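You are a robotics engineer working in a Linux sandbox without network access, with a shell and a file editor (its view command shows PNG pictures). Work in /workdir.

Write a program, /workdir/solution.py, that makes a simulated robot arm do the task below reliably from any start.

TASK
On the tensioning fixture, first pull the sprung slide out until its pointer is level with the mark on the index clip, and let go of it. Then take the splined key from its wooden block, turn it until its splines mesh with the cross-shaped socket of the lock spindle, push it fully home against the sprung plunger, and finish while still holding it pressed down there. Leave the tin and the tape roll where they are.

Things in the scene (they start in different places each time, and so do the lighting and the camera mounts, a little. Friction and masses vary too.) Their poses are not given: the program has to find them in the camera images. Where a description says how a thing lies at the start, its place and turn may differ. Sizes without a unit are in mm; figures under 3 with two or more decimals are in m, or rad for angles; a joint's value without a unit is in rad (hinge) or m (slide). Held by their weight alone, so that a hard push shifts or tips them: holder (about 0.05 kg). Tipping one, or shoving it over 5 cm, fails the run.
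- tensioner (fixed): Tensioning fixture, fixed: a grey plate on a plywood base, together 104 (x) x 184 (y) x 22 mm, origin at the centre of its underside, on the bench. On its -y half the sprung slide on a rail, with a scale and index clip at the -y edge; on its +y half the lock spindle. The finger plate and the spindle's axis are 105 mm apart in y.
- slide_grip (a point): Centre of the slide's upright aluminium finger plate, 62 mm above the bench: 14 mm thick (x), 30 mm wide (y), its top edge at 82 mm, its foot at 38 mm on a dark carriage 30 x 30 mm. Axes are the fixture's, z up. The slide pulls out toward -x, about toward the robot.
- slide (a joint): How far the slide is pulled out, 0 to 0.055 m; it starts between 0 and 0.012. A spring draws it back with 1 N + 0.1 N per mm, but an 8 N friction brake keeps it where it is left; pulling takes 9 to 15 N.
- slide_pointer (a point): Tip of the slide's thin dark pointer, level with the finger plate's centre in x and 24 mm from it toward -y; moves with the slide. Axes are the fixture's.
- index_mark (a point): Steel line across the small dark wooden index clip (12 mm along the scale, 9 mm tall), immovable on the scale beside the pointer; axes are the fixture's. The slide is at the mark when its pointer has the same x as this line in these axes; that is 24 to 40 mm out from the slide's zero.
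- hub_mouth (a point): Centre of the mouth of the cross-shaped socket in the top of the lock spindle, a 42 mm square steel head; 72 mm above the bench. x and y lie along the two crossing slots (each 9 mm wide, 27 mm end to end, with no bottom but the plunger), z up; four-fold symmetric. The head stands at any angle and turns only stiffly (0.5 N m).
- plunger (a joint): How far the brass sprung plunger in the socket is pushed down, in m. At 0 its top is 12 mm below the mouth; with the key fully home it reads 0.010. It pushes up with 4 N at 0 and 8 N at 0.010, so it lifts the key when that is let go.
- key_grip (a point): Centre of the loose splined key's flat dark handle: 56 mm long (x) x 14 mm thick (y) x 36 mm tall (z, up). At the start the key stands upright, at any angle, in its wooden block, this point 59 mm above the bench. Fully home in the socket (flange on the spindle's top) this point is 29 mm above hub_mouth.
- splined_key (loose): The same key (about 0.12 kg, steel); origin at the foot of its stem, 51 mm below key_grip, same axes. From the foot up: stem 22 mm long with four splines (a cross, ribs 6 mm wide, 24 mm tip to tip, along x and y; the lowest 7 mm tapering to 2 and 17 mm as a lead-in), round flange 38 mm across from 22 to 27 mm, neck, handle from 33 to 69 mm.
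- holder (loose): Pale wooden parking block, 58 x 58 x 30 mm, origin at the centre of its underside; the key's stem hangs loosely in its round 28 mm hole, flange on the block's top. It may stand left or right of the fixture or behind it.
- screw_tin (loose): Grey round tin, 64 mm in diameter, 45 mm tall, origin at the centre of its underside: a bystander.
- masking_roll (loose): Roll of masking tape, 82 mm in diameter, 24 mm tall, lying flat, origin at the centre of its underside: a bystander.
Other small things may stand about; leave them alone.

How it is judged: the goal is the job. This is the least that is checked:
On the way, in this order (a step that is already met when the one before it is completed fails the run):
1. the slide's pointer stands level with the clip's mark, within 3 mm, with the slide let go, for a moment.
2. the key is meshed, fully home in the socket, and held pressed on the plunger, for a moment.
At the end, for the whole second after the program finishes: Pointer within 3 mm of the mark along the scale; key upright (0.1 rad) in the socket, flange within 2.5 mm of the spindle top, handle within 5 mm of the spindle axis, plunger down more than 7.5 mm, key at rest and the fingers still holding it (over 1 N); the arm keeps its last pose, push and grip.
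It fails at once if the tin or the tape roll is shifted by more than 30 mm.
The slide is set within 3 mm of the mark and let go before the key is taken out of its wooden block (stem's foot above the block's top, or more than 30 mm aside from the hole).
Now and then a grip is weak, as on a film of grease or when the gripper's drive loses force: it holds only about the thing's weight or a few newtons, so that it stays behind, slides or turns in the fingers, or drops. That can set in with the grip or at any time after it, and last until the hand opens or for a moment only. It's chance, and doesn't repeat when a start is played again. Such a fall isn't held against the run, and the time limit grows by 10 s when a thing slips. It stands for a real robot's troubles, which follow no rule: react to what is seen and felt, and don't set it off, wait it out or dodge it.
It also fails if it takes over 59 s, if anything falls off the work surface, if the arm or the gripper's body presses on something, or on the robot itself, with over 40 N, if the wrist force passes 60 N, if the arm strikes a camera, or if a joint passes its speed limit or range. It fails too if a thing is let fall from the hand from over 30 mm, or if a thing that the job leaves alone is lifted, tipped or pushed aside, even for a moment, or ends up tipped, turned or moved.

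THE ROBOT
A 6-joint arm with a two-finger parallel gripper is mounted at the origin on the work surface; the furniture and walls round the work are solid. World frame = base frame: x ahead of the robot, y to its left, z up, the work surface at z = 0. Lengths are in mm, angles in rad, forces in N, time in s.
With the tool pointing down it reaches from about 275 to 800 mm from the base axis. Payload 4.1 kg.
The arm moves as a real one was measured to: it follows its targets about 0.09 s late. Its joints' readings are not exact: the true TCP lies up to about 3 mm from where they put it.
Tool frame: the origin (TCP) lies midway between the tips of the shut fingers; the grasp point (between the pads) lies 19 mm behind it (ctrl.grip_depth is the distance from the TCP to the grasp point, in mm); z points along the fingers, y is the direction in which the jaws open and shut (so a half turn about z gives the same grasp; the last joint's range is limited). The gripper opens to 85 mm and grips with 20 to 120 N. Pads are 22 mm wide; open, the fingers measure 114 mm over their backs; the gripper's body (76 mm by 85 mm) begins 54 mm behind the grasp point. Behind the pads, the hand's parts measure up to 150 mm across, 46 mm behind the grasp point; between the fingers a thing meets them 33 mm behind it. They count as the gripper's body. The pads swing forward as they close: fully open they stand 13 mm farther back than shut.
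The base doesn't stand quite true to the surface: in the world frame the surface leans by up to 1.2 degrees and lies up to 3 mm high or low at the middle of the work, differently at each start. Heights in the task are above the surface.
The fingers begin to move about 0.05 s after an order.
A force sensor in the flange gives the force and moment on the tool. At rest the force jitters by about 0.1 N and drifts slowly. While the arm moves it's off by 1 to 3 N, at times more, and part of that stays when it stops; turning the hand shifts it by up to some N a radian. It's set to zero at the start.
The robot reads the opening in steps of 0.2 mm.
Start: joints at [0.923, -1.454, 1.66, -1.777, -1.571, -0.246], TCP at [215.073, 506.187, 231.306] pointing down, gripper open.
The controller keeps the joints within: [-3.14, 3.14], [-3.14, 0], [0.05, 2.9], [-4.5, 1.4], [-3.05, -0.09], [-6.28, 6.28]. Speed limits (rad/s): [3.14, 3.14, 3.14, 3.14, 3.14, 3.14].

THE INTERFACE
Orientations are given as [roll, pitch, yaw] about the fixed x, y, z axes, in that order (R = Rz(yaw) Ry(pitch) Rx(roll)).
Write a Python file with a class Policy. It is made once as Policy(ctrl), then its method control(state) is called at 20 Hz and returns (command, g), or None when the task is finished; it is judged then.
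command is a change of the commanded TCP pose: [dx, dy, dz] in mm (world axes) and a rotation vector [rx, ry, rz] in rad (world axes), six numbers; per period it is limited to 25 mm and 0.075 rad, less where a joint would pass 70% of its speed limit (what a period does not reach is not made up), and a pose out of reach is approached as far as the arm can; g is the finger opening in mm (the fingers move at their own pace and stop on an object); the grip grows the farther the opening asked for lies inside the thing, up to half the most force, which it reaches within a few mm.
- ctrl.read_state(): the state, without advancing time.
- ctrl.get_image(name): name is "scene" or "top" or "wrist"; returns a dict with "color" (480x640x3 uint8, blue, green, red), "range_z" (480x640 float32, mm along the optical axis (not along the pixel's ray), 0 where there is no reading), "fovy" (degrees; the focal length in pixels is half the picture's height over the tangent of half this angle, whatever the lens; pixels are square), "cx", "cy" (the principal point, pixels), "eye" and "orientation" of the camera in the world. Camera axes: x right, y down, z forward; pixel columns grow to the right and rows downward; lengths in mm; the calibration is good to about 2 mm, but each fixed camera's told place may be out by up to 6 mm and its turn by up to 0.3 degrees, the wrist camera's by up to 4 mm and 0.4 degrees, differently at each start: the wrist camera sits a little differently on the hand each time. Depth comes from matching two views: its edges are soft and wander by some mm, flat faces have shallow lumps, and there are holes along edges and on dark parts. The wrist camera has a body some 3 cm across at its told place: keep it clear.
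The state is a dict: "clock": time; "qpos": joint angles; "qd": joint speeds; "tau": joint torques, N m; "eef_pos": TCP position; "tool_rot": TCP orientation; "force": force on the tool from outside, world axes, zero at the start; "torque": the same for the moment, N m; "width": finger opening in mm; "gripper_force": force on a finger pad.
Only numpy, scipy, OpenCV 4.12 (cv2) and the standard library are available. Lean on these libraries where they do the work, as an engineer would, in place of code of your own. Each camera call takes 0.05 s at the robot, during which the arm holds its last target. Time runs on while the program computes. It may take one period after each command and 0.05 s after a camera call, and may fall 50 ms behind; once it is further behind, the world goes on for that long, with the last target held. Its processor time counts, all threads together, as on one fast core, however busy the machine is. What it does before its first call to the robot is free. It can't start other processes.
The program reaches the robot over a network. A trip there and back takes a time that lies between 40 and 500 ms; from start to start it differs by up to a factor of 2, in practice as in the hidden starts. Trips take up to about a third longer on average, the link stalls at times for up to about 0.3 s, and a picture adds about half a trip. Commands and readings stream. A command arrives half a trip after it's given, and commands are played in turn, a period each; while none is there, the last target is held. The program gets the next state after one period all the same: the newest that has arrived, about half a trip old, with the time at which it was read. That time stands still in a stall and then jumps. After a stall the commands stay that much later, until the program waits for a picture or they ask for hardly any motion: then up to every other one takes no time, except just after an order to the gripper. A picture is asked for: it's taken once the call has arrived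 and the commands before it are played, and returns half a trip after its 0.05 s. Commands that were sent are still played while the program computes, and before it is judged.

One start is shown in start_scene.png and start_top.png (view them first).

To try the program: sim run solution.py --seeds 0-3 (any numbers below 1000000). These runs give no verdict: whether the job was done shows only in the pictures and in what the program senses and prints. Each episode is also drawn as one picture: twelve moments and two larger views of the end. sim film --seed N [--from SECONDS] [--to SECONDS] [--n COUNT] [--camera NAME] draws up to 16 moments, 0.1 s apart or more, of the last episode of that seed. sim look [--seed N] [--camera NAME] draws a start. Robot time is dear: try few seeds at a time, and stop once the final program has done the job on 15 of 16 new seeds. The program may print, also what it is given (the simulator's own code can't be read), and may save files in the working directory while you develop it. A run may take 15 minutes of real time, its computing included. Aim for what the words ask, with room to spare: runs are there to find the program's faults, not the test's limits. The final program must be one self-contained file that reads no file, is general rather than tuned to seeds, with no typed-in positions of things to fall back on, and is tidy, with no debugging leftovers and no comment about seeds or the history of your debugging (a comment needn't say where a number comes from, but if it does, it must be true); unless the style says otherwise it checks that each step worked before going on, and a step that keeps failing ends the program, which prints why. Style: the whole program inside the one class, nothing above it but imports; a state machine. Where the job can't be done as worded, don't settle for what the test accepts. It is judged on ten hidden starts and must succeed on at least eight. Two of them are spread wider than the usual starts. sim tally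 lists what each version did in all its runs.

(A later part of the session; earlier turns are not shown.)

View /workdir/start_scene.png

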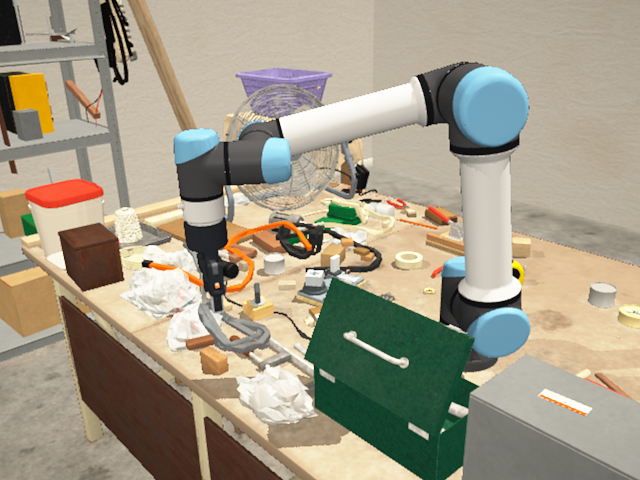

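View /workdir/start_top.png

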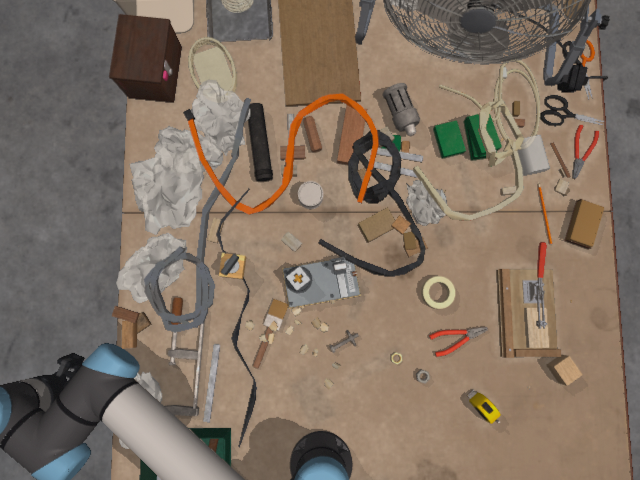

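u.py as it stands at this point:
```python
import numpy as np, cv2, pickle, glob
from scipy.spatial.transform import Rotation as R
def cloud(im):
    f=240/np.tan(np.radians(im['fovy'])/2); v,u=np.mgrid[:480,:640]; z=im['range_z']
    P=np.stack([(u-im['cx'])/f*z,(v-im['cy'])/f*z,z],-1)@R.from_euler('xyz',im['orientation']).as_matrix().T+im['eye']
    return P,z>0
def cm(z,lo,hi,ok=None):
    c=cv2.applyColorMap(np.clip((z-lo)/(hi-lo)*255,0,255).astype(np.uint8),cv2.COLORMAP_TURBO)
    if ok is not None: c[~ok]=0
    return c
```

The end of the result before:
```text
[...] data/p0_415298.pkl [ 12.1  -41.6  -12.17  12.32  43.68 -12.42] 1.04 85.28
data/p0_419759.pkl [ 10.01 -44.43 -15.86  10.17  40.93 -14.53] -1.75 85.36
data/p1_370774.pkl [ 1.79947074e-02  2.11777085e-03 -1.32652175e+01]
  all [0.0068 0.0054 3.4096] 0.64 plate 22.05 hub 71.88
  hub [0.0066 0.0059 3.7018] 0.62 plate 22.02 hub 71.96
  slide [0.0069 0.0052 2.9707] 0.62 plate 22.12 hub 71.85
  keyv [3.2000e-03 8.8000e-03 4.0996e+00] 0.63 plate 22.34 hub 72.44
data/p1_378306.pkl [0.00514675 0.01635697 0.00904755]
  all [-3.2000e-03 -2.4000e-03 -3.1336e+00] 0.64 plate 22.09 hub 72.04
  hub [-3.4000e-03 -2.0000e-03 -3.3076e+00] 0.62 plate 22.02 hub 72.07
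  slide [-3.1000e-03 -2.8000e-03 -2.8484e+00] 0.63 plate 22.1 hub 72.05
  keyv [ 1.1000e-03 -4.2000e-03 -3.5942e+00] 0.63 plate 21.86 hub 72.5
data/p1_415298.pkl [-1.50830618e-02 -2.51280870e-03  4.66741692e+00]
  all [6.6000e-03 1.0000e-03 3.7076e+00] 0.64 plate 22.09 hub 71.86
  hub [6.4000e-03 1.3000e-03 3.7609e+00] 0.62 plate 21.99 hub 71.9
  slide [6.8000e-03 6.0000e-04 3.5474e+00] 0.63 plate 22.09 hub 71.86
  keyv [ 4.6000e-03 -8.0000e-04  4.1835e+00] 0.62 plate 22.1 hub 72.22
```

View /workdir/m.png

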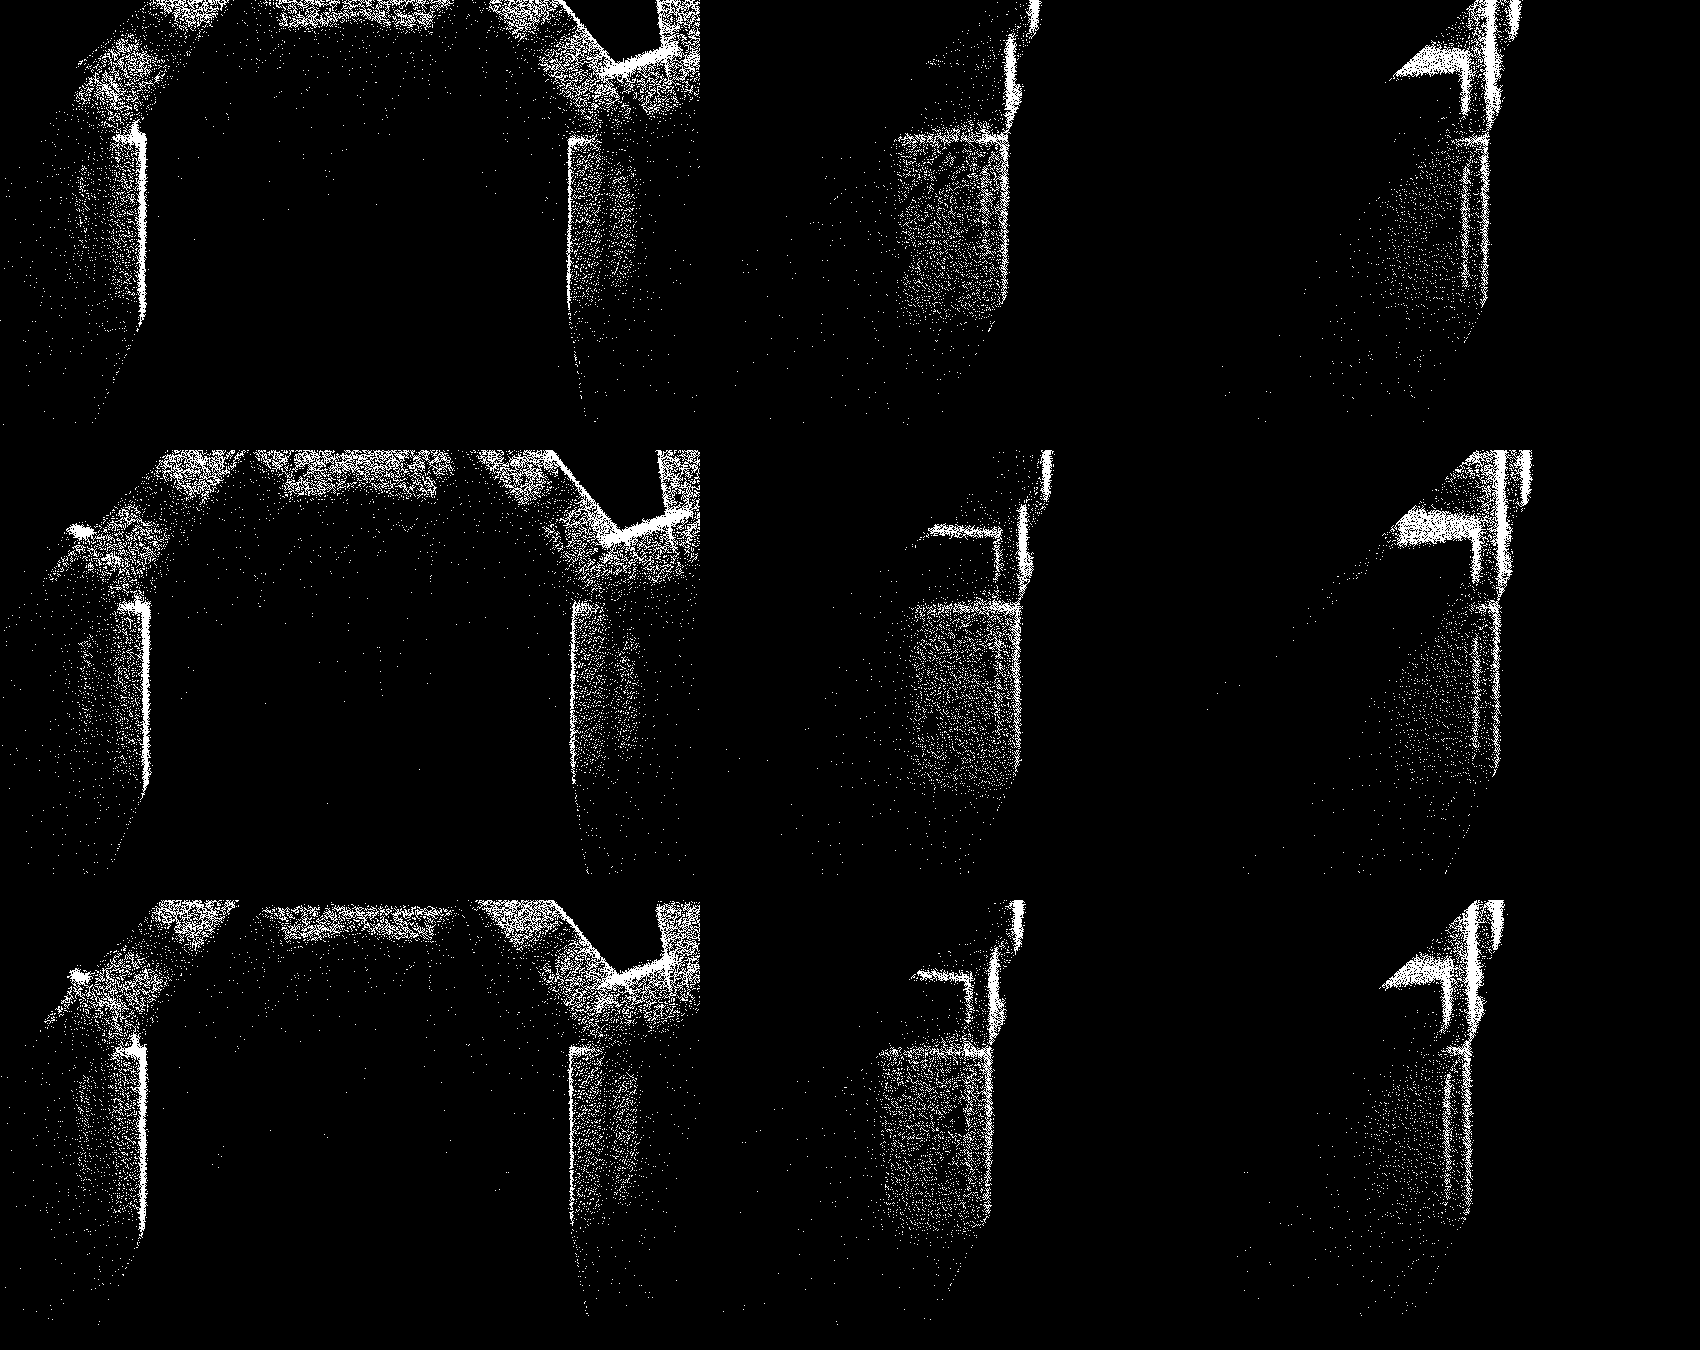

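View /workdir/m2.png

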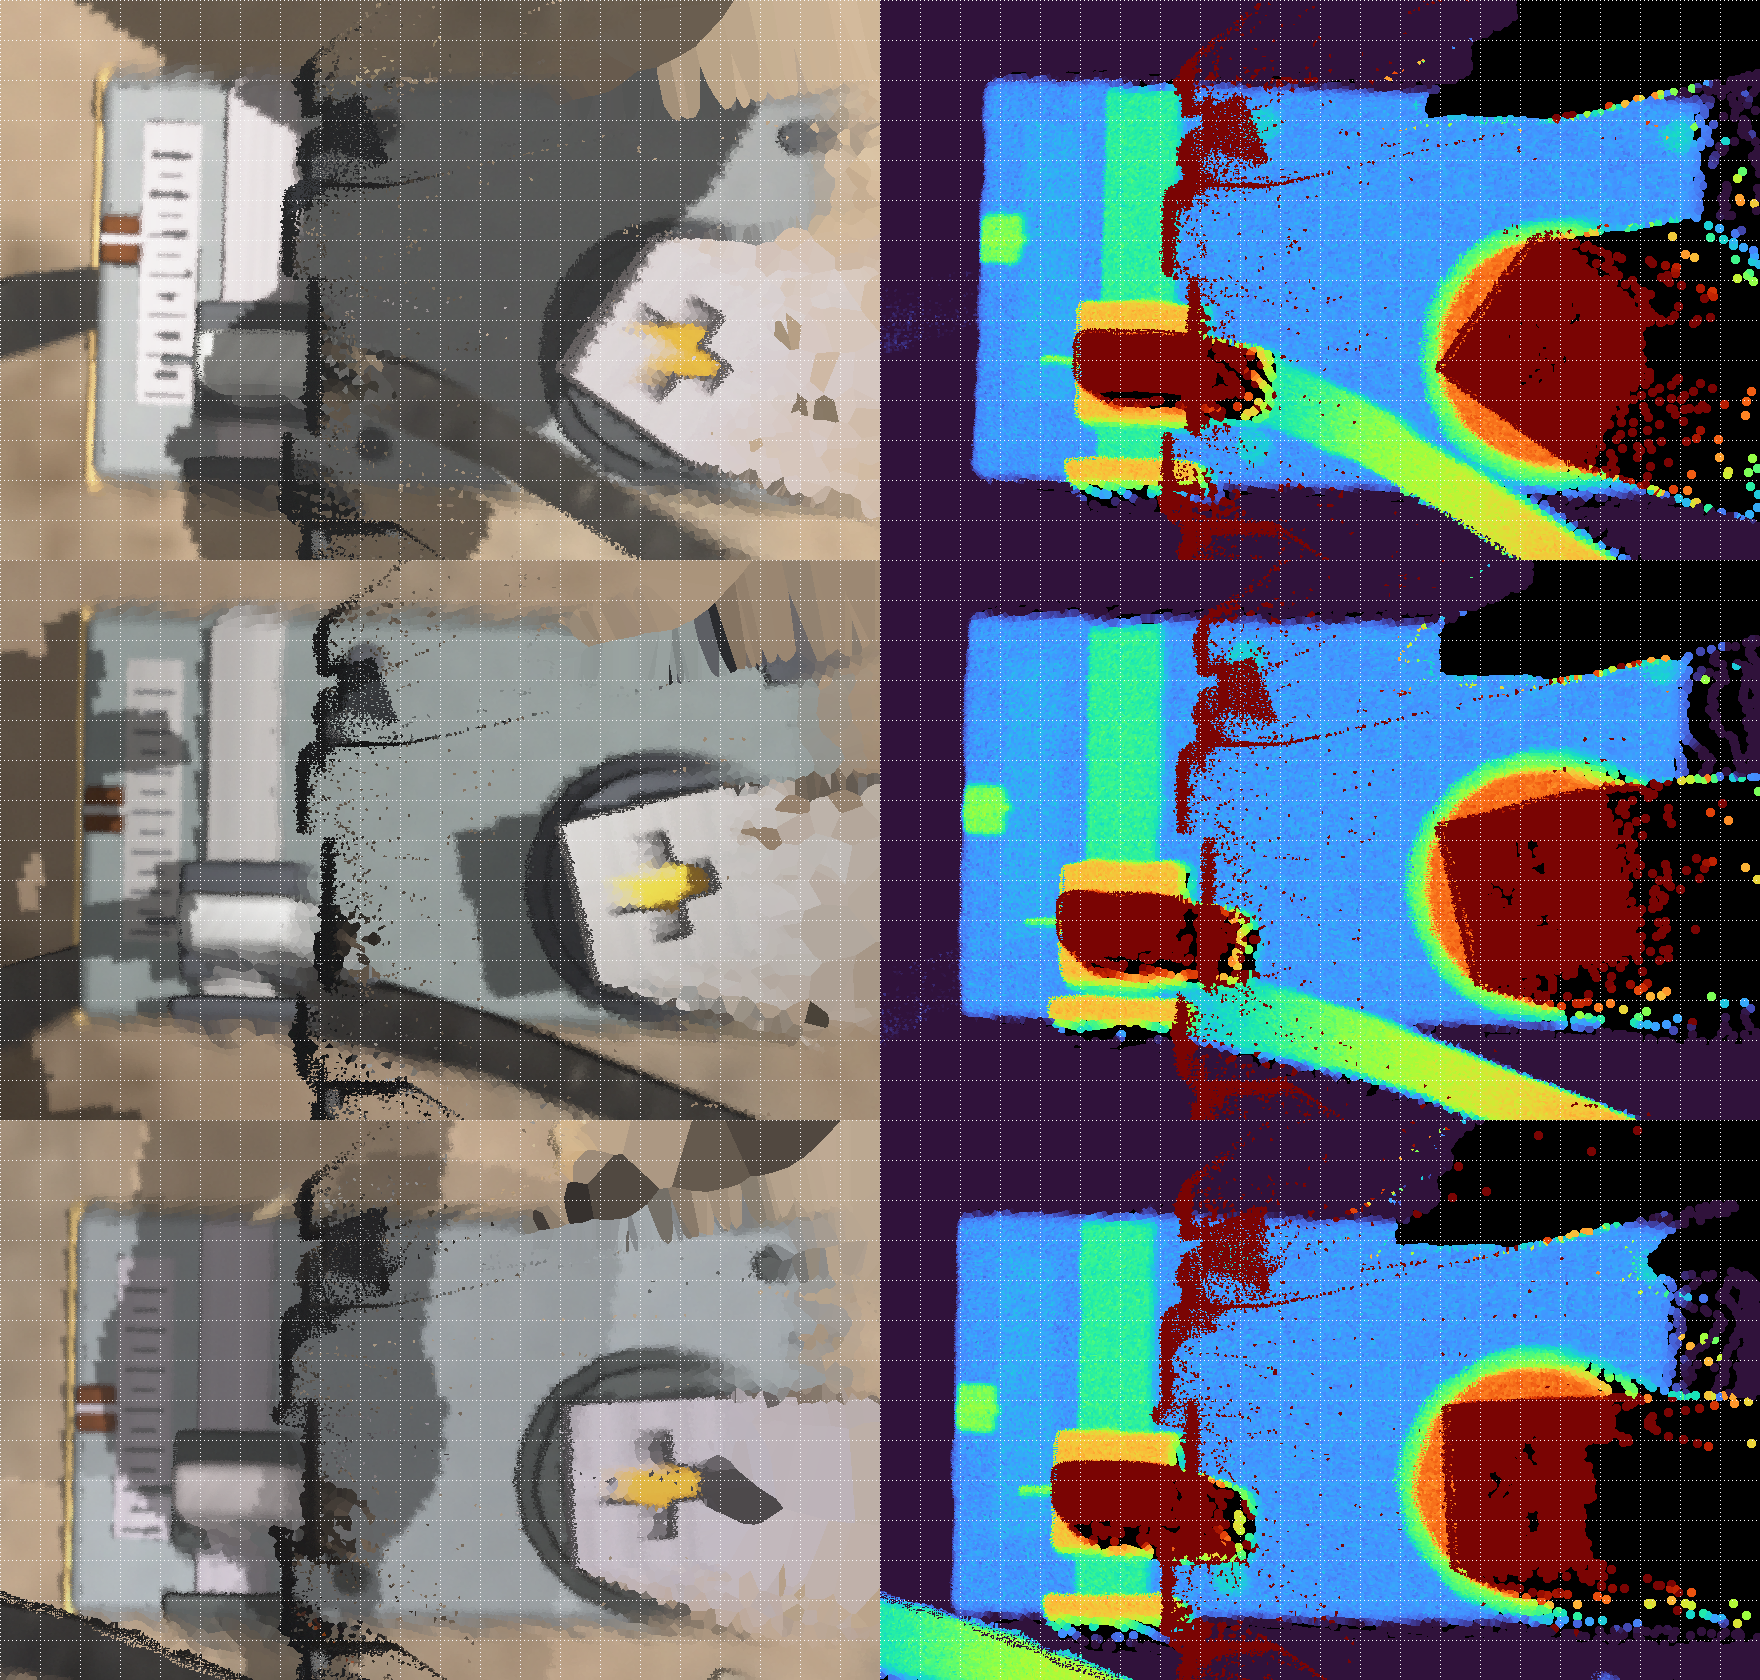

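```bash
cd /workdir; cat > a2.py <<'E'
from u import *
from scipy import optimize
def fk(q,D):
    T=np.diag([-1.,-1,1,1])
    for t,d,a,al in zip(q,D[0],D[1],[np.pi/2,0,0,np.pi/2,-np.pi/2,0]):
        c,s,ca,sa=np.cos(t),np.sin(t),np.cos(al),np.sin(al)
        T=T@np.array([[c,-s*ca,s*sa,a*c],[s,c*ca,-c*sa,a*s],[0,sa,ca,d],[0,0,0,1]])
    return T
D=([162.5,0,0,133.3,99.7,99.6],[0,-425,-392.2,0,0,0])
def sdf(p,r,hx=28,hy=7):
    q=np.abs(p-[0,0,51])-(np.array([hx,hy,18])-r); a=np.linalg.norm(np.maximum(q,0),axis=1)+np.minimum(q.max(1),0)-r
    q=np.c_[np.hypot(p[:,0],p[:,1])-19,abs(p[:,2]-24.5)-2.5]; b=np.linalg.norm(np.maximum(q,0),axis=1)+np.minimum(q.max(1),0)
    return np.minimum(a,b)
rows=[]
for fn in sorted(glob.glob('data/p1*')):
    d=pickle.load(open(fn,'rb'))
    for n in('all','keyv'):
        st=d[n]['st'];T=fk(st['qpos'],D);print((T[:3,:3].T@(st['eef_pos']-T[:3,3])).round(2),R.from_matrix(T[:3,:3].T@R.from_euler('xyz',st['tool_rot']).as_matrix()).as_rotvec().round(4))
    P,ok=cloud(d['keyv']);b=d['bench'];h=P@[-b[0],-b[1],1]-b[2];h0=np.median(h[ok&(abs(h)<8)]);h-=h0
    z=d['keyv']['range_z'];g=cv2.morphologyEx(cv2.medianBlur(z,3),cv2.MORPH_GRADIENT,np.ones((3,3)))
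    m=ok&(h>33)&(h<90)&(np.linalg.norm(P[...,:2]-d['key'][1],axis=-1)<38)&(g<5);p=P[m]
    x0=np.r_[d['key'][1],d['key'][1]@b[:2]+b[2]+h0+8,0,0,d['key'][2],3]
    loc=lambda x:(p-x[:3])@R.from_euler('xyz',x[3:6]).as_matrix()
    r=optimize.least_squares(lambda x:sdf(loc(x),x[6]),x0,loss='cauchy',f_scale=.7,x_scale=[1,1,1,.03,.03,.03,1]);print('fit',(r.x-x0).round(3),np.median(abs(r.fun)),(P[m&(h>74)].mean(0)[:2]-(r.x[:3]+R.from_euler('xyz',r.x[3:6]).apply([0,0,69]))[:2]).round(2))
    q=loc(r.x);im=np.zeros((600,1800,3),np.uint8)
    for k,(i,j) in enumerate(((0,2),(1,2),(0,1))): im[np.clip(((75 if j==2 else 30)-q[:,j])*8,0,599).astype(int),(q[:,i]*8+300+600*k).astype(int).clip(0,1799)]=255
    rows.append(im)
cv2.imwrite('m.png',np.vstack(rows[:2]))
for fn in sorted(glob.glob('data/p[01]*'),key=lambda s:s[7:]):
  d=pickle.load(open(fn,'rb'))
  for n in (['wrist'] if 'p0' in fn else ['all','keyv']):
    P,ok=cloud(d[n]);st=d[n].get('st',d.get('st'))
    Q=((P-st['eef_pos'])@R.from_euler('xyz',st['tool_rot']).as_matrix())[ok]
    x,y,z=Q.T; band=(abs(z+33)<10)
    yi=np.median(y[band&(abs(x)<5)&(abs(y+42.67)<7)]); dy=yi+42.67
    dx=np.median(x[band&(abs(abs(y-dy)-46)<2)&(abs(x-11)<7)])-11
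    face=(abs(y-yi)<1)&(abs(x-dx)<8)&(z<0)&(z>-60)
    led=(abs(y-yi+4)<1.5)&(abs(x-dx-7)<3)&(abs(z+51)<7)
    led2=(abs(y-dy-45.5)<1.5)&(abs(x-dx-7)<3)&(abs(z+51)<7)
    print(fn,np.round([dx,dy,np.percentile(z[face],99),np.percentile(z[face],2),np.median(z[led]),led.sum(),np.median(z[led2]),led2.sum()],2))
E
python3 a2.py
```

View /workdir/m.png

```text
[ -0.43   0.56 173.22] [ 0.     -0.     -1.5708]
[ -0.65   0.29 173.2 ] [ 0.     -0.     -1.5708]
fit [ 4.395  4.019  0.691 -0.021  0.019  0.09   2.093] 0.39833706972891036 [ 1.92 -1.34]
[ -0.29   0.65 173.22] [ 0.      0.     -1.5708]
[-7.100e-01 -4.000e-02  1.732e+02] [ 0.     -0.     -1.5708]
fit [-5.470e+00 -2.176e+00 -1.960e-01  1.400e-02 -5.000e-03  3.200e-02
  1.941e+00] 0.39127929955568774 [ 1.99 -0.37]
[-1.7000e-01  6.9000e-01  1.7322e+02] [-0.      0.     -1.5708]
[-1.100e-01 -7.000e-01  1.732e+02] [ 0.     -0.     -1.5708]
fit [ 8.916e+00 -2.366e+00 -2.700e-02  5.000e-03  1.000e-02  6.000e-02
  2.181e+00] 0.40822328594992685 [1.72 0.66]
data/p1_370774.pkl [  1.04   1.28 -15.77 -53.2  -52.25 153.   -51.86  77.  ]
data/p1_370774.pkl [  1.08   1.31 -16.29 -52.93 -52.27 153.   -51.93  77.  ]
data/p0_370774.pkl [  1.05   1.09 -16.24 -53.25 -52.36 146.   -51.93  94.  ]
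data/p0_374105.pkl [  3.41   1.86 -12.4  -49.14 -48.72 137.   -48.64  68.  ]
data/p0_378306.pkl [ -2.32   1.24 -13.85 -50.46 -49.86 160.   -49.98  93.  ]
data/p1_378306.pkl [ -2.28   1.47 -13.38 -49.99 -49.59 159.   -49.69  87.  ]
data/p1_378306.pkl [ -2.29   1.43 -13.27 -50.3  -49.56 139.   -49.66  81.  ]
data/p0_385435.pkl [ 7.600e-01 -3.000e-02 -1.576e+01 -5.268e+01 -5.167e+01  1.610e+02
 -5.165e+01  5.700e+01]
data/p0_397675.pkl [ -1.41   2.29 -16.03 -52.75 -52.08 149.   -51.5   88.  ]
data/p0_401389.pkl [  0.61   2.19 -17.83 -54.4  -53.53 142.   -53.3   88.  ]
data/p0_415298.pkl [  1.22   1.07 -11.52 -48.1  -47.44 136.   -47.21  42.  ]
data/p1_415298.pkl [  1.21   1.27 -11.2  -48.05 -47.29 134.   -47.07  33.  ]
data/p1_415298.pkl [  1.24   1.24 -11.51 -47.91 -47.45 130.   -46.86  38.  ]
data/p0_419759.pkl [ -0.88  -1.76 -15.14 -53.18 -51.57 155.   -51.39  59.  ]
```

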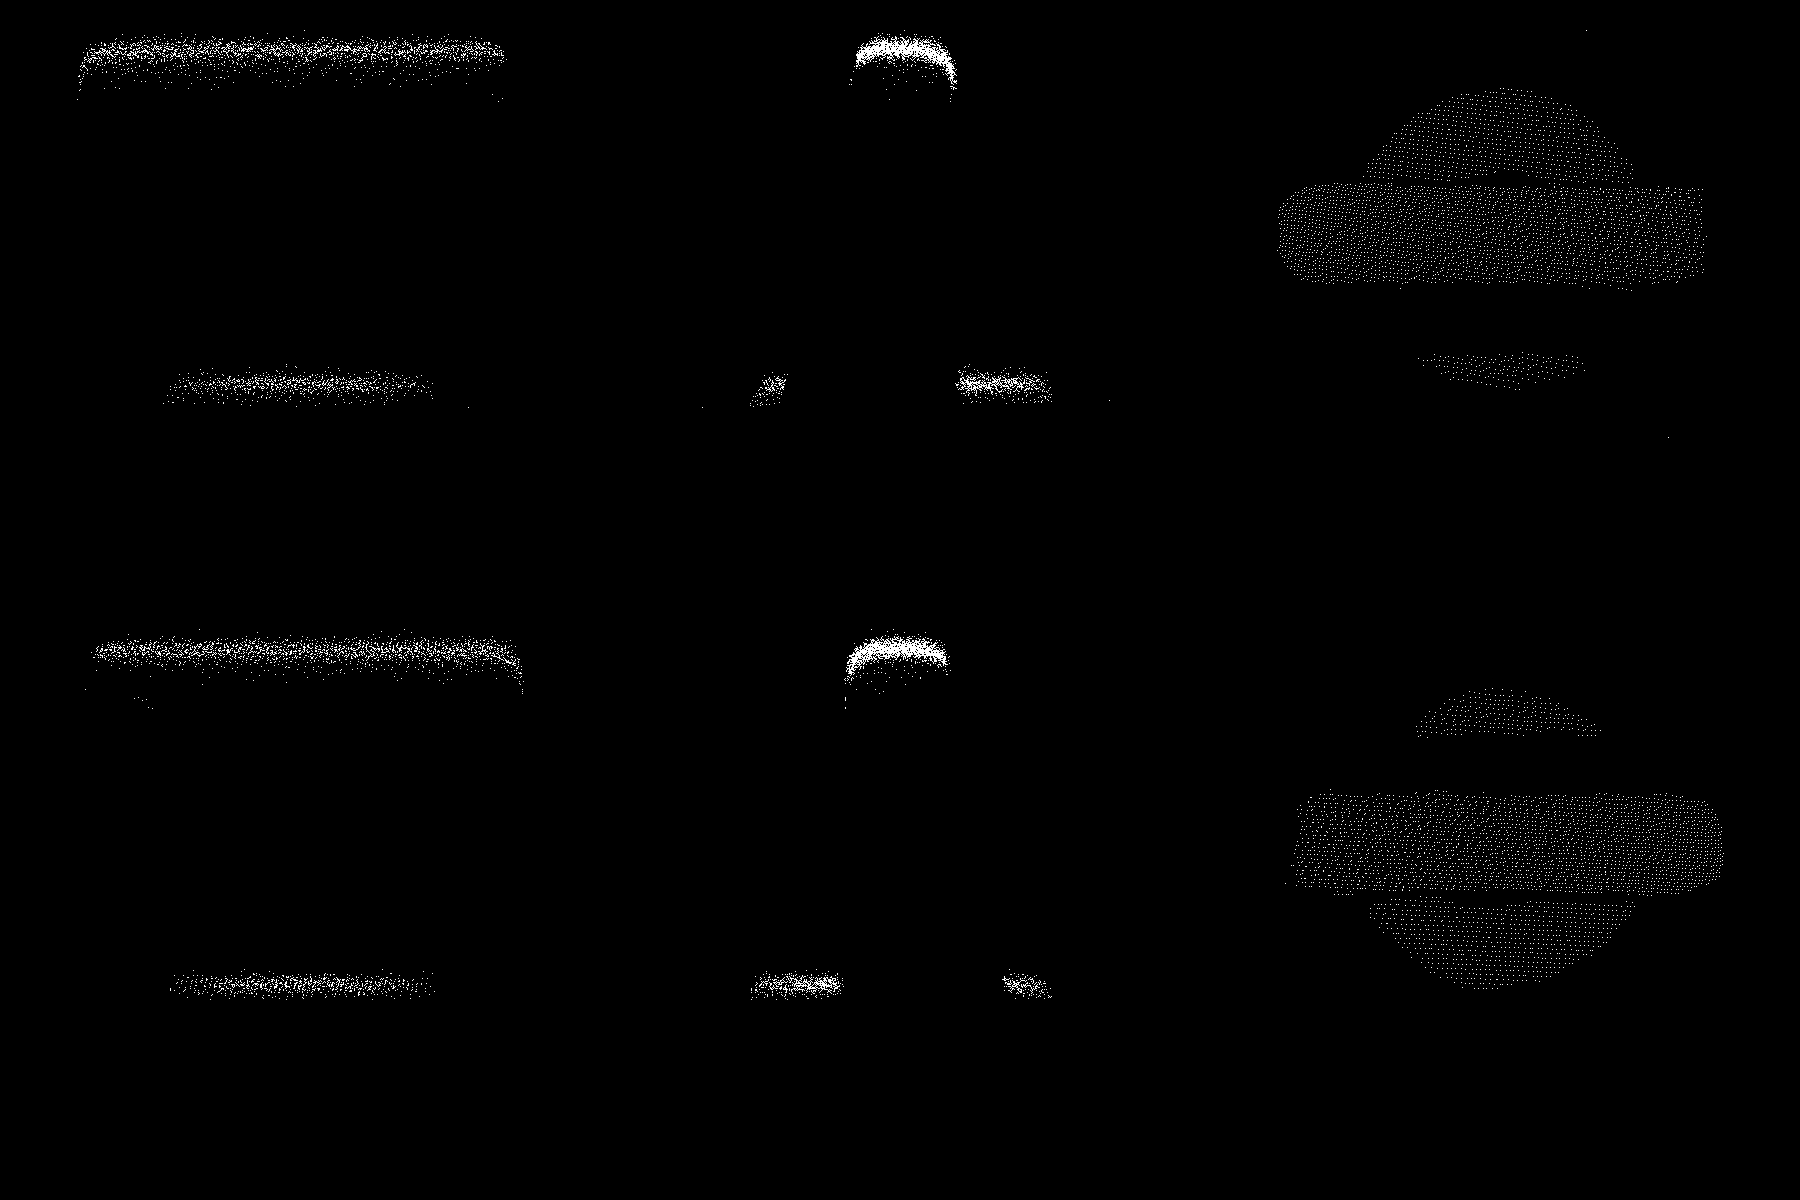

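```bash
cd /workdir; cat > solution.py <<'E'
import cv2
import numpy as np
from scipy import ndimage, optimize
from scipy.spatial.transform import Rotation


class Policy:
    PERIOD = 0.05
    OPEN, AJAR, PINCH, SHUT = 85.0, 40.0, 12.0, 0.0
    MAX_VISITS = 6

    PLATE_TOP = 22.0
    RAIL_Y = -50.0
    HUB = (15.0, 55.0, 72.0)

    KEY_GRIP = 51.0
    KEY_STEM = 22.0

    def __init__(self, ctrl):
        cv2.setNumThreads(1)
        self.ctrl = ctrl
        self.opening = self.OPEN
        self.target = None
        self.camera_error = np.zeros(3)
        self.visits = {}
        self.trouble = ""
        self.activity = self.survey()

    def control(self, state):
        self.state = state
        if self.target is None:
            self.target = self.tcp()
        while self.activity is not None:
            try:
                return next(self.activity), self.opening
            except StopIteration as end:
                self.enter(end.value)
        return None

    def enter(self, step):
        self.activity = None
        if step is not None:
            name = step.__name__
            self.visits[name] = self.visits.get(name, 0) + 1
            if self.visits[name] > self.MAX_VISITS:
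                self.give_up(f"{name} keeps failing ({self.trouble})")
            else:
                self.activity = step()

    def retry(self, step, trouble):
        self.trouble = trouble
        print(f"{self.state['clock']:.1f} s: {trouble}; going to {step.__name__}")
        return step

    def give_up(self, why):
        print(f"Stopped: {why}")

    def note(self, *a):
        pass

    # ---- states

    def survey(self):
        yield from self.wait(1)
        if not self.calibrate_camera():
            return self.retry(self.survey, "the wrist camera does not see the pads")
        if not self.find_work(self.picture("top")):
            return self.retry(self.survey, "fixture or key not found from above")
        return self.view_fixture

    def view_fixture(self):
        self.opening = self.OPEN
        yield from self.move(self.fixture @ self.hand_down((20, 40, 135), -np.pi / 2))
        image = yield from self.look()
        if not self.locate_fixture(image):
            return self.retry(self.view_fixture, "the fixture's outline is unclear")
        self.hub = self.locate_hub(image, self.fixture @ self.pose(self.HUB))
        if self.hub is None:
            return self.retry(self.view_fixture, "the spindle's head is unclear")
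        self.note('hub in fixture', (np.linalg.inv(self.fixture) @ self.hub)[:3, 3])
        self.slide_x = self.locate_finger_plate(image)
        if self.slide_x is None:
            return self.retry(self.view_fixture, "the finger plate is not seen")
        return self.check_slide

    def check_slide(self):
        self.opening = self.AJAR
        yield from self.move(self.at_slide(self.slide_x, 55), 200)
        gap = self.read_scale((yield from self.look()))
        if gap is None:
            return self.retry(self.view_fixture, "pointer or mark not seen")
        if abs(gap) < 1.0:
            return self.view_key
        self.trouble = f"the pointer is {gap:.1f} mm off the mark"
        return self.pull_slide

    def pull_slide(self):
        yield from self.move(self.at_slide(self.slide_x, 3), 120)
        yield from self.tare()
        yield from self.set_fingers(self.PINCH)
        gap = self.mark_x - self.slide_x
        for _ in range(3):
            yield from self.move(self.pose(self.fixture[:3, 0] * gap) @ self.target, 35)
            gap = self.read_scale((yield from self.look()))
            if gap is None or abs(gap) < 0.4:
                break
        yield from self.set_fingers(self.AJAR)
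        return self.check_slide

    def view_key(self):
        self.key = self.nearest_turn(self.key, 2, self.nominal_hold())
        yield from self.move(self.pose((0, 0, 20)) @ self.target)
        yield from self.move(self.at_key(65) @ self.pose((-20, 0, 0)))
        image = yield from self.look()
        self.key, share = self.fit_key(self.key_points(image, self.key), self.key, range(6))
        self.note('key', self.key[:3, 3], self.key[:3, 2] - self.fixture[:3, 2], share)
        return self.grasp_key

    def grasp_key(self):
        yield from self.move(self.at_key(45), 150)
        yield from self.move(self.at_key(0), 100)
        yield from self.tare()
        yield from self.set_fingers(self.SHUT)
        self.hold = self.nominal_hold()
        yield from self.move(self.at_key(35), 100)
        self.locate_held_key((yield from self.look()))
        yield from self.move(self.at_key(92))
        return self.carry_key

    def carry_key(self):
        self.hub = self.nearest_turn(self.hub, 4, self.hold)
        yield from self.move(self.at_hub(28) @ self.pose((-48, 0, 0)), 250)
        image = yield from self.look()
        self.locate_held_key(image)
        self.hub = self.locate_hub(image, self.hub)
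        return self.insert_key

    def insert_key(self):
        yield from self.move(self.at_hub(15), 120)
        yield from self.move(self.at_hub(2), 50)
        yield from self.tare()
        h = 2
        while h > -25 and self.load()[2] < 12:
            h -= 0.3 if h > -19 else 0.1
            yield self.step_to(self.at_hub(h))
        self.note('h', h)
        image = yield from self.look()
        self.locate_held_key(image)
        yield from self.wait(15)

    # ---- poses

    @staticmethod
    def pose(position=(0, 0, 0), turn=(0, 0, 0)):
        matrix = np.eye(4)
        matrix[:3, :3] = Rotation.from_rotvec(turn).as_matrix()
        matrix[:3, 3] = position
        return matrix

    @staticmethod
    def euler_pose(position, angles):
        matrix = np.eye(4)
        matrix[:3, :3] = Rotation.from_euler("xyz", angles).as_matrix()
        matrix[:3, 3] = position
        return matrix

    @staticmethod
    def local(frame, points):
        return (points - frame[:3, 3]) @ frame[:3, :3]

    @staticmethod
    def difference(start, goal):
        turn = Rotation.from_matrix(goal[:3, :3] @ start[:3, :3].T).as_rotvec()
        return np.r_[goal[:3, 3] - start[:3, 3], turn]

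    def tcp(self):
        return self.euler_pose(self.state["eef_pos"], self.state["tool_rot"])

    def hand_down(self, position, yaw):
        return self.euler_pose(position, (np.pi, 0, yaw))

    def nominal_hold(self):
        return self.hand_down((0, 0, self.KEY_GRIP - self.ctrl.grip_depth), 0)

    def at_slide(self, x, above):
        return self.fixture @ self.hand_down((x, self.RAIL_Y, 62 - self.ctrl.grip_depth + above), -np.pi / 2)

    def at_key(self, above):
        return self.key @ self.pose((0, 0, above)) @ np.linalg.inv(self.nominal_hold())

    def at_hub(self, above):
        return self.hub @ self.pose((0, 0, above)) @ np.linalg.inv(self.hold)

    def nearest_turn(self, frame, folds, hold):
        twins = [frame @ self.pose(turn=(0, 0, 2 * np.pi * k / folds)) for k in range(folds)]
        return min(twins, key=lambda twin: np.linalg.norm(self.difference(self.target @ hold, twin)[3:]))

    # ---- motion

    def step_to(self, goal):
        command = self.difference(self.target, goal)
        self.target = goal
        return command

    def wait(self, periods):
        for _ in range(periods):
            yield np.zeros(6)

    def move(self, goal, speed=400):
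        start = self.target
        change = self.difference(start, goal)
        length, angle = np.linalg.norm(change[:3]), np.linalg.norm(change[3:])
        duration = max(np.pi / 2 * length / speed, np.pi / 2 * angle / 1.3, np.sqrt(length / 250), 0.2)
        count = int(np.ceil(duration / self.PERIOD))
        for share in (1 - np.cos(np.pi * np.arange(1, count + 1) / count)) / 2:
            point = self.pose(turn=share * change[3:]) @ start
            point[:3, 3] = start[:3, 3] + share * change[:3]
            yield self.step_to(point)

    def settle(self):
        yield from self.wait(2)
        for _ in range(14):
            if np.abs(self.state["qd"]).max() < 0.01 and np.linalg.norm(self.difference(self.tcp(), self.target)[:3]) < 1:
                return
            yield from self.wait(1)

    def tare(self):
        yield from self.settle()
        self.force_zero = np.array(self.state["force"])

    def load(self):
        return self.state["force"] - self.force_zero

    def set_fingers(self, opening):
        self.opening = opening
        start = self.state["clock"]
        width, since = self.state["width"], start + 0.3
        while self.state["clock"] < min(since + 0.15, start + 2.5):
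            yield from self.wait(1)
            if abs(self.state["width"] - width) > 0.3:
                width, since = self.state["width"], self.state["clock"]

    # ---- vision

    def look(self):
        yield from self.settle()
        return self.picture("wrist")

    def picture(self, name):
        image = dict(self.ctrl.get_image(name))
        image["pose"] = self.euler_pose(image["eye"], image["orientation"])
        if name == "wrist":
            image["pose"] = image["pose"] @ self.pose(-self.camera_error)
        depth = image["range_z"]
        rows, cols = np.indices(depth.shape, dtype=np.float32)
        image["focal"] = depth.shape[0] / 2 / np.tan(np.radians(image["fovy"]) / 2)
        scale = depth / image["focal"]
        rays = np.dstack([(cols - image["cx"]) * scale, (rows - image["cy"]) * scale, depth])
        valid = depth > 0
        image["points"] = rays[valid] @ image["pose"][:3, :3].T + image["pose"][:3, 3]
        image["valid"] = valid
        image["smooth"] = cv2.morphologyEx(cv2.medianBlur(depth, 3), cv2.MORPH_GRADIENT, np.ones((3, 3)))[valid] < 5
        return image

    def calibrate_camera(self):
        image = self.picture("wrist")
        x, y, z = self.local(self.tcp(), image["points"]).T
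        half = self.state["width"] / 2
        pads = np.abs(z + 32) < 10
        face = pads & (np.abs(x) < 5) & (np.abs(y + half) < 7)
        if face.sum() < 50:
            return False
        dy = np.median(y[face]) + half
        across = np.abs(np.abs(y - dy) - half - 3.5) < 2
        side = pads & across & (np.abs(x - 11) < 7)
        if side.sum() < 30:
            return False
        dx = np.median(x[side]) - 11
        back = across & (np.abs(x - dx - 7) < 3) & (np.abs(z + 50.5) < 7)
        if back.sum() < 20:
            return False
        dz = np.median(z[back]) + 50.5
        told = np.linalg.inv(self.tcp()) @ image["pose"]
        self.camera_error = told[:3, :3].T @ (dx, dy, dz)
        self.mount = told @ self.pose(-self.camera_error)
        self.note('cal', dx, dy, dz)
        return True

    def fit_plane(self, frame, points, bands):
        """The frame, lifted and tilted so that its xy plane runs through the points near it."""
        points = self.local(frame, points)
        basis = np.c_[points[:, :2], np.ones(len(points))]
        plane = np.zeros(3)
        for band in bands:
            near = np.abs(basis @ plane - points[:, 2]) < band
            plane = np.linalg.lstsq(basis[near], points[near, 2], rcond=None)[0]
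        return frame @ self.pose((0, 0, plane[2]), (plane[1], -plane[0], 0))

    def find_work(self, image):
        cell, corner, shape = 3.0, np.array([150.0, -600.0]), (230, 400)
        sample = image["points"][::7]
        reach = np.hypot(sample[:, 0], sample[:, 1])
        self.bench = self.fit_plane(np.eye(4), sample[(reach > 200) & (reach < 850)], (30, 12, 8, 6, 5, 4, 4))
        points = self.local(self.bench, image["points"])
        cells = np.rint((points[:, :2] - corner) / cell).astype(int)
        used = np.flatnonzero((cells >= 0).all(1) & (cells < shape).all(1) & (points[:, 2] < 150))
        used = used[np.argsort(points[used, 2])]
        source = np.full(shape, -1)
        source[cells[used, 0], cells[used, 1]] = used
        source = source[tuple(ndimage.distance_transform_edt(source < 0, return_distances=False, return_indices=True))]
        height = points[source, 2]
        hue, saturation, value = cv2.split(cv2.cvtColor(image["color"][image["valid"]][source], cv2.COLOR_BGR2HSV))
        dark = value < 0.8 * np.median(value[np.abs(height) < 5])
        wood = (hue > 6) & (hue < 34) & (saturation > 60)

        def level(z, tolerance):
            return np.abs(height - z) < tolerance

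        def match(parts, degrees, radius):
            u, v = np.mgrid[-radius:radius + 1, -radius:radius + 1] * cell
            best = (0.0, None)
            for yaw in np.radians(degrees):
                x, y = np.cos(yaw) * u + np.sin(yaw) * v, np.cos(yaw) * v - np.sin(yaw) * u
                score = 1.0
                for evidence, region in parts:
                    kernel = region(x, y).astype(np.float32)
                    score = score * cv2.filter2D(evidence.astype(np.float32), -1, kernel / kernel.sum(), borderType=cv2.BORDER_CONSTANT)
                if score.max() > best[0]:
                    place = corner + cell * np.array(np.unravel_index(score.argmax(), shape))
                    best = (score.max(), self.bench @ self.pose((*place, 0), (0, 0, yaw)))
            return best

        fixture_score, self.fixture = match([
            (level(24, 8), lambda x, y: (np.abs(x) < 50) & (np.abs(y) < 90)),
            (level(68, 12), lambda x, y: np.hypot(x - self.HUB[0], y - self.HUB[1]) < 21),
            (level(78, 13), lambda x, y: (np.abs(x - 20) < 14) & (np.abs(y - self.RAIL_Y) < 15)),
        ], np.arange(-60, 61, 5), 36)
        key_score, block = match([
            (level(74, 10) * (0.3 + 0.7 * dark), lambda x, y: (np.abs(x) < 27) & (np.abs(y) < 6)),
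            (level(32, 9), lambda x, y: (np.hypot(x, y) < 30) & (np.abs(y) > 11)),
            (level(30, 9) * (0.3 + 0.7 * wood), lambda x, y: (np.abs(np.hypot(x, y) - 27) < 7) & (np.abs(y) > 10)),
        ], np.arange(0, 180, 10), 12)
        self.note('scores', fixture_score, key_score)
        if min(fixture_score, key_score) < 0.1:
            return False
        self.key = block @ self.pose((0, 0, 59 - self.KEY_GRIP))
        return True

    def relief(self, image, frame, x, y):
        """Height and colour that the camera sees at the places (x, y) of the frame's xy plane."""
        height = np.full(image["valid"].shape, -100, np.float32)
        height[image["valid"]] = (image["points"] - frame[:3, 3]) @ frame[:3, 2]
        height = np.where(image["valid"], height, cv2.medianBlur(height, 5))
        rays = self.local(np.linalg.inv(frame) @ image["pose"], np.dstack([x, y, np.zeros_like(x)]))
        pixels = (rays[..., :2] / rays[..., 2:] * image["focal"] + (image["cx"], image["cy"])).astype(np.float32)
        return (cv2.remap(height, pixels, None, cv2.INTER_LINEAR, borderValue=100),
                cv2.remap(image["color"], pixels, None, cv2.INTER_LINEAR))

    def locate_fixture(self, image):
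        top = self.fixture @ self.pose((0, 0, self.PLATE_TOP))
        points = image["points"][::3]
        inside = (np.abs(self.local(top, points)) < (42, 82, 14)).all(1)
        if inside.sum() < 1000:
            return False
        top = top @ self.pose((0, 0, np.median(self.local(top, points[inside])[:, 2])))
        top = self.fit_plane(top, points[inside], (4, 2, 1.5, 1.5))
        x, y = np.mgrid[-70:70:0.5, -110:110:0.5]
        height, _ = self.relief(image, top, x, y)
        plate = np.abs(height) < 2.5
        rim = plate & ndimage.binary_dilation(height < -2.5) & ndimage.binary_dilation(height < -10, iterations=8)
        outline = np.c_[x[rim], y[rim], np.zeros(rim.sum())]
        if len(outline) < 300:
            return False

        def misfit(p):
            q = self.local(self.pose((p[0], p[1], 0), (0, 0, p[2])), outline)
            return np.maximum(np.abs(q[:, 0]) - 50, np.abs(q[:, 1]) - 90) - p[3]

        p = np.zeros(4)
        for scale in (3, 0.5):
            p = optimize.least_squares(misfit, p, loss="cauchy", f_scale=scale, x_scale=(1, 1, 0.01, 1)).x
        self.fixture = top @ self.pose((p[0], p[1], -self.PLATE_TOP), (0, 0, p[2]))
        self.note('fixture', p, (np.abs(misfit(p)) < 1).sum(), len(outline), self.fixture[:3, 3])
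        return (np.abs(misfit(p)) < 1).sum() > 400

    def locate_hub(self, image, guess):
        q = self.local(guess, image["points"])
        face = (np.hypot(q[:, 0], q[:, 1]) < 24) & (np.abs(q[:, 2]) < 5)
        if face.sum() < 500:
            return None
        mouth = guess @ self.pose((0, 0, np.median(q[face, 2])))
        x, y = np.mgrid[-40:40:0.25, -40:40:0.25]
        height, _ = self.relief(image, mouth, x, y)
        labels, _ = ndimage.label(np.abs(height) < 3)
        head = ndimage.binary_fill_holes(labels == np.bincount(labels[labels > 0]).argmax())
        socket = head & (height < -3)
        if not (1550 < head.sum() / 16 < 1950 and 280 < socket.sum() / 16 < 520):
            self.note('hub areas', head.sum() / 16, socket.sum() / 16)
            return None
        place = x + 1j * y
        centre = place[head].mean()
        yaw = np.angle(-np.sum((place[head & ~socket] - centre) ** 4)) / 4
        self.note('hub', centre, np.median(q[face, 2]), place[socket].mean(), yaw, np.angle(np.sum((place[socket] - place[socket].mean()) ** 4)) / 4, head.sum() / 16, socket.sum() / 16)
        return mouth @ self.pose((centre.real, centre.imag, 0), (0, 0, yaw))

    def locate_finger_plate(self, image):
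        x, y = np.mgrid[-45:45:0.25, -62:-52:0.5]
        height, _ = self.relief(image, self.fixture @ self.pose((0, 0, 81)), x, y)
        share = (np.abs(height) < 3).mean(1)
        return self.find_bar(x[:, 0], share, 14)

    @staticmethod
    def find_bar(x, share, width):
        """Centre of the bar of that width in a profile with values 0..1, or None."""
        cover = ndimage.uniform_filter1d(share, int(width / (x[1] - x[0])) | 1, mode="constant")
        if cover.max() < 0.4:
            return None
        near = np.abs(x - x[cover.argmax()]) < width / 2 + 1.5
        return np.average(x[near], weights=share[near])

    def read_scale(self, image):
        level = self.fixture @ self.pose((0, 0, 32))
        x, y = np.mgrid[-40:40:0.25, -88:-81:0.5]
        height, colour = self.relief(image, level, x, y)
        clip = self.find_bar(x[:, 0], (np.abs(height) < 3).mean(1), 12)
        colour = colour.astype(float)
        redness = (colour[..., 2] - colour[..., 0]) / (colour[..., 2] + 5)
        brown = self.find_bar(x[:, 0], ((redness > 0.35) & (height > -6)).mean(1), 12)
        line = None
        if brown is not None:
            line = self.find_bar(x[:, 0], (redness < 0.35).mean(1) * (np.abs(x[:, 0] - brown) < 3.5), 2)
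        x, y = np.mgrid[-40:40:0.25, -72:-68:0.5]
        height, _ = self.relief(image, level, x, y)
        pointer = self.find_bar(x[:, 0], (np.abs(height) < 5).mean(1), 2)
        plate = self.locate_finger_plate(image)
        self.note('scale', clip, brown, line, '|', pointer, plate)
        if line is None or pointer is None:
            return None
        self.slide_x, self.mark_x = pointer, line
        return line - pointer

    @staticmethod
    def key_distance(p):
        """Signed distance of points (in the key's frame) from the key's surface."""
        def solid(q):
            return np.linalg.norm(np.maximum(q, 0), axis=1) + np.minimum(q.max(1), 0)

        radius = np.hypot(p[:, 0], p[:, 1])
        handle = solid(np.abs(p - (0, 0, 51)) - (23, 2, 13)) - 5
        flange = solid(np.c_[radius - 19, np.abs(p[:, 2] - 24.5) - 2.5])
        return np.minimum(handle, flange)

    def key_points(self, image, guess):
        points = image["points"][image["smooth"]]
        q = self.local(guess, points)
        r = np.hypot(q[:, 0], q[:, 1])
        top = np.median(q[(r < 35) & (np.abs(q[:, 2] - 69) < 14), 2])
        return points[(r < 42) & (q[:, 2] > top - 44) & (q[:, 2] < top + 4)]

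    def fit_key(self, points, guess, freedoms):
        points = points[::len(points) // 900 + 1]
        freedoms = list(freedoms)
        grip = self.pose((0, 0, self.KEY_GRIP))
        foot = np.linalg.inv(grip)

        def placed(values):
            p = np.zeros(6)
            p[freedoms] = values
            return guess @ grip @ self.pose(p[:3], p[3:] / 30) @ foot

        values = np.zeros(len(freedoms))
        for scale in (3, 0.7):
            fit = optimize.least_squares(lambda v: self.key_distance(self.local(placed(v), points)), values,
                                         loss="cauchy", f_scale=scale, max_nfev=25, ftol=1e-4)
            values = fit.x
        self.note('fit', values, len(points))
        return placed(values), np.mean(np.abs(fit.fun) < 1.5)

    def locate_held_key(self, image):
        q = self.local(image["pose"] @ np.linalg.inv(self.mount), image["points"][image["smooth"]])
        q = q[(np.abs(q) < (60, 25, 70)).all(1) & (q[:, 2] > -46)]
        fingers = (np.abs(q[:, 0]) < 16) & (np.abs(q[:, 1]) > 5) & (q[:, 2] < 2)
        q = q[~fingers]
        q = q[self.key_distance(self.local(self.hold, q)) < 4]
        self.hold, share = self.fit_key(q, self.hold, (0, 1, 2, 4))
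        self.note('held', share)
E
cat > dev_tail.py <<'E'

import pickle
_P = Policy
class Policy(_P):
    def __init__(s, ctrl):
        s.log=[]; s.pics=[]; s.cur='survey'; s.tag=None; s.last=0
        _P.__init__(s, ctrl)
    def note(s,*a):
        print(f"  {s.state['clock']:.1f}",*[np.round(v,3) if not isinstance(v,(str,type(None))) else v for v in a])
    def enter(s,step):
        s.cur=step.__name__ if step else 'end'; print(f"{s.state['clock']:.1f} -> {s.cur}"); _P.enter(s,step)
    def picture(s,name):
        im=_P.picture(s,name)
        if name=='top' and s.tag is None: s.tag=int(abs(im['eye'][0])*1000); print('tag',s.tag)
        s.pics.append(dict(name=name,cur=s.cur,raw={k:im[k] for k in('color','range_z','fovy','cx','cy','eye','orientation')},vars={k:v for k,v in vars(s).items() if isinstance(v,(np.ndarray,float,int)) or k=='state'}))
        if s.tag: pickle.dump(s.pics[-1],open(f'data/i_{s.tag}_{len(s.pics)-1:02d}.pkl','wb'))
        return im
    def control(s,st):
        r=_P.control(s,st)
        s.log.append((s.cur,st,s.target.copy(),s.opening))
        if s.tag and (r is None or len(s.log)%20==0):
            with open(f'data/log_{s.tag}.pkl','ab' if s.last else 'wb') as f: pickle.dump(s.log[s.last:],f)
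            s.last=len(s.log)
        return r
E
cat >> u.py <<'E'
def log(tag):
    L=[];f=open(f'data/log_{tag}.pkl','rb')
    while True:
        try: L+=pickle.load(f)
        except EOFError: return L
def show(tag,t0,t1,k=1):
    np.set_printoptions(suppress=True,linewidth=200)
    for c,st,T,g in log(tag)[::k]:
        if t0<=st['clock']<=t1: print(f"{st['clock']:.2f} {c[:9]}",st['eef_pos'].round(1),(T[:3,3]-st['eef_pos']).round(1),'F',st['force'].round(1),'M',st['torque'].round(2),g,round(st['width'],1),round(st['gripper_force'],1))
def sheet(tag,out='m.png',sel=None):
    fs=sorted(glob.glob(f'data/i_{tag}_*'))
    ims=[]
    for f in fs:
        if sel and int(f[-6:-4]) not in sel: continue
        d=pickle.load(open(f,'rb'));im=d['raw']['color'].copy();cv2.putText(im,f"{f[-6:-4]} {d['cur']} {d['vars']['state']['clock']:.1f}",(5,22),0,.7,(0,255,0),2);ims.append(im)
    while len(ims)%3: ims.append(ims[0]*0)
    cv2.imwrite(out,np.vstack([np.hstack(ims[i:i+3]) for i in range(0,len(ims),3)]))
E
cat solution.py dev_tail.py > dev.py; sim run dev.py --seeds 2
```

```text
seed 2: ran (29.99 s, 0.55 s of it while the program computed)
  peaks (forces smoothed over 0.04 s; joint_speed as a share of its limit): {'wrist_N': 19.51, 'joint_speed': 0.61}
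  printed:
      0.0 cal -2.287 1.504 0.659
    tag 378306
      0.0 scores 0.326 0.565
    0.0 -> view_fixture
      4.7 fixture [-3.498 -1.817 -0.071 -1.454] 677 999 [437.264 -88.618  -1.446]
      4.7 hub (-0.362-0.914j) 0.081 (-0.552-0.949j) 0.255 0.242 1732.062 360.625
      4.7 hub in fixture [14.638 54.086 72.081]
    4.7 -> check_slide
      6.2 scale -1.981 -2.075 -2.0 | 25.27 24.687
    6.2 -> pull_slide
      9.3 scale -2.34 -2.568 -2.117 | -1.234 -0.331
      10.0 scale -2.287 -2.642 -2.125 | -2.207 -1.13
    10.7 -> check_slide
      11.5 scale -2.107 -2.526 -2.06 | -1.986 -2.675
    11.5 -> view_key
      14.1 fit [ 2.581  2.544 -2.972  0.211  0.031  0.95 ] 821
      14.1 key [486.437 188.971  10.587] [-0.006  0.001 -0.   ] 0.988
    14.1 -> grasp_key
      17.1 fit [-0.189  0.018 -0.081 -0.105] 872
      17.1 held 0.997
    17.9 -> carry_key
      19.7 fit [ 0.043 -0.108  0.004 -0.048] 861
      19.7 held 0.994
      19.7 hub (-0.142-1.004j) 0.01 (-0.29-1.138j) -0.01 -0.007 1687.312 393.812
    19.7 -> insert_key
      26.8 h -23.1
      27.6 fit [ 0.115  0.104  0.03  -0.304] 895
      27.6 held 0.925
    28.6 -> end
seed 2 drawn, picture: /workdir/pics/film_12_2.png
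1 run
```

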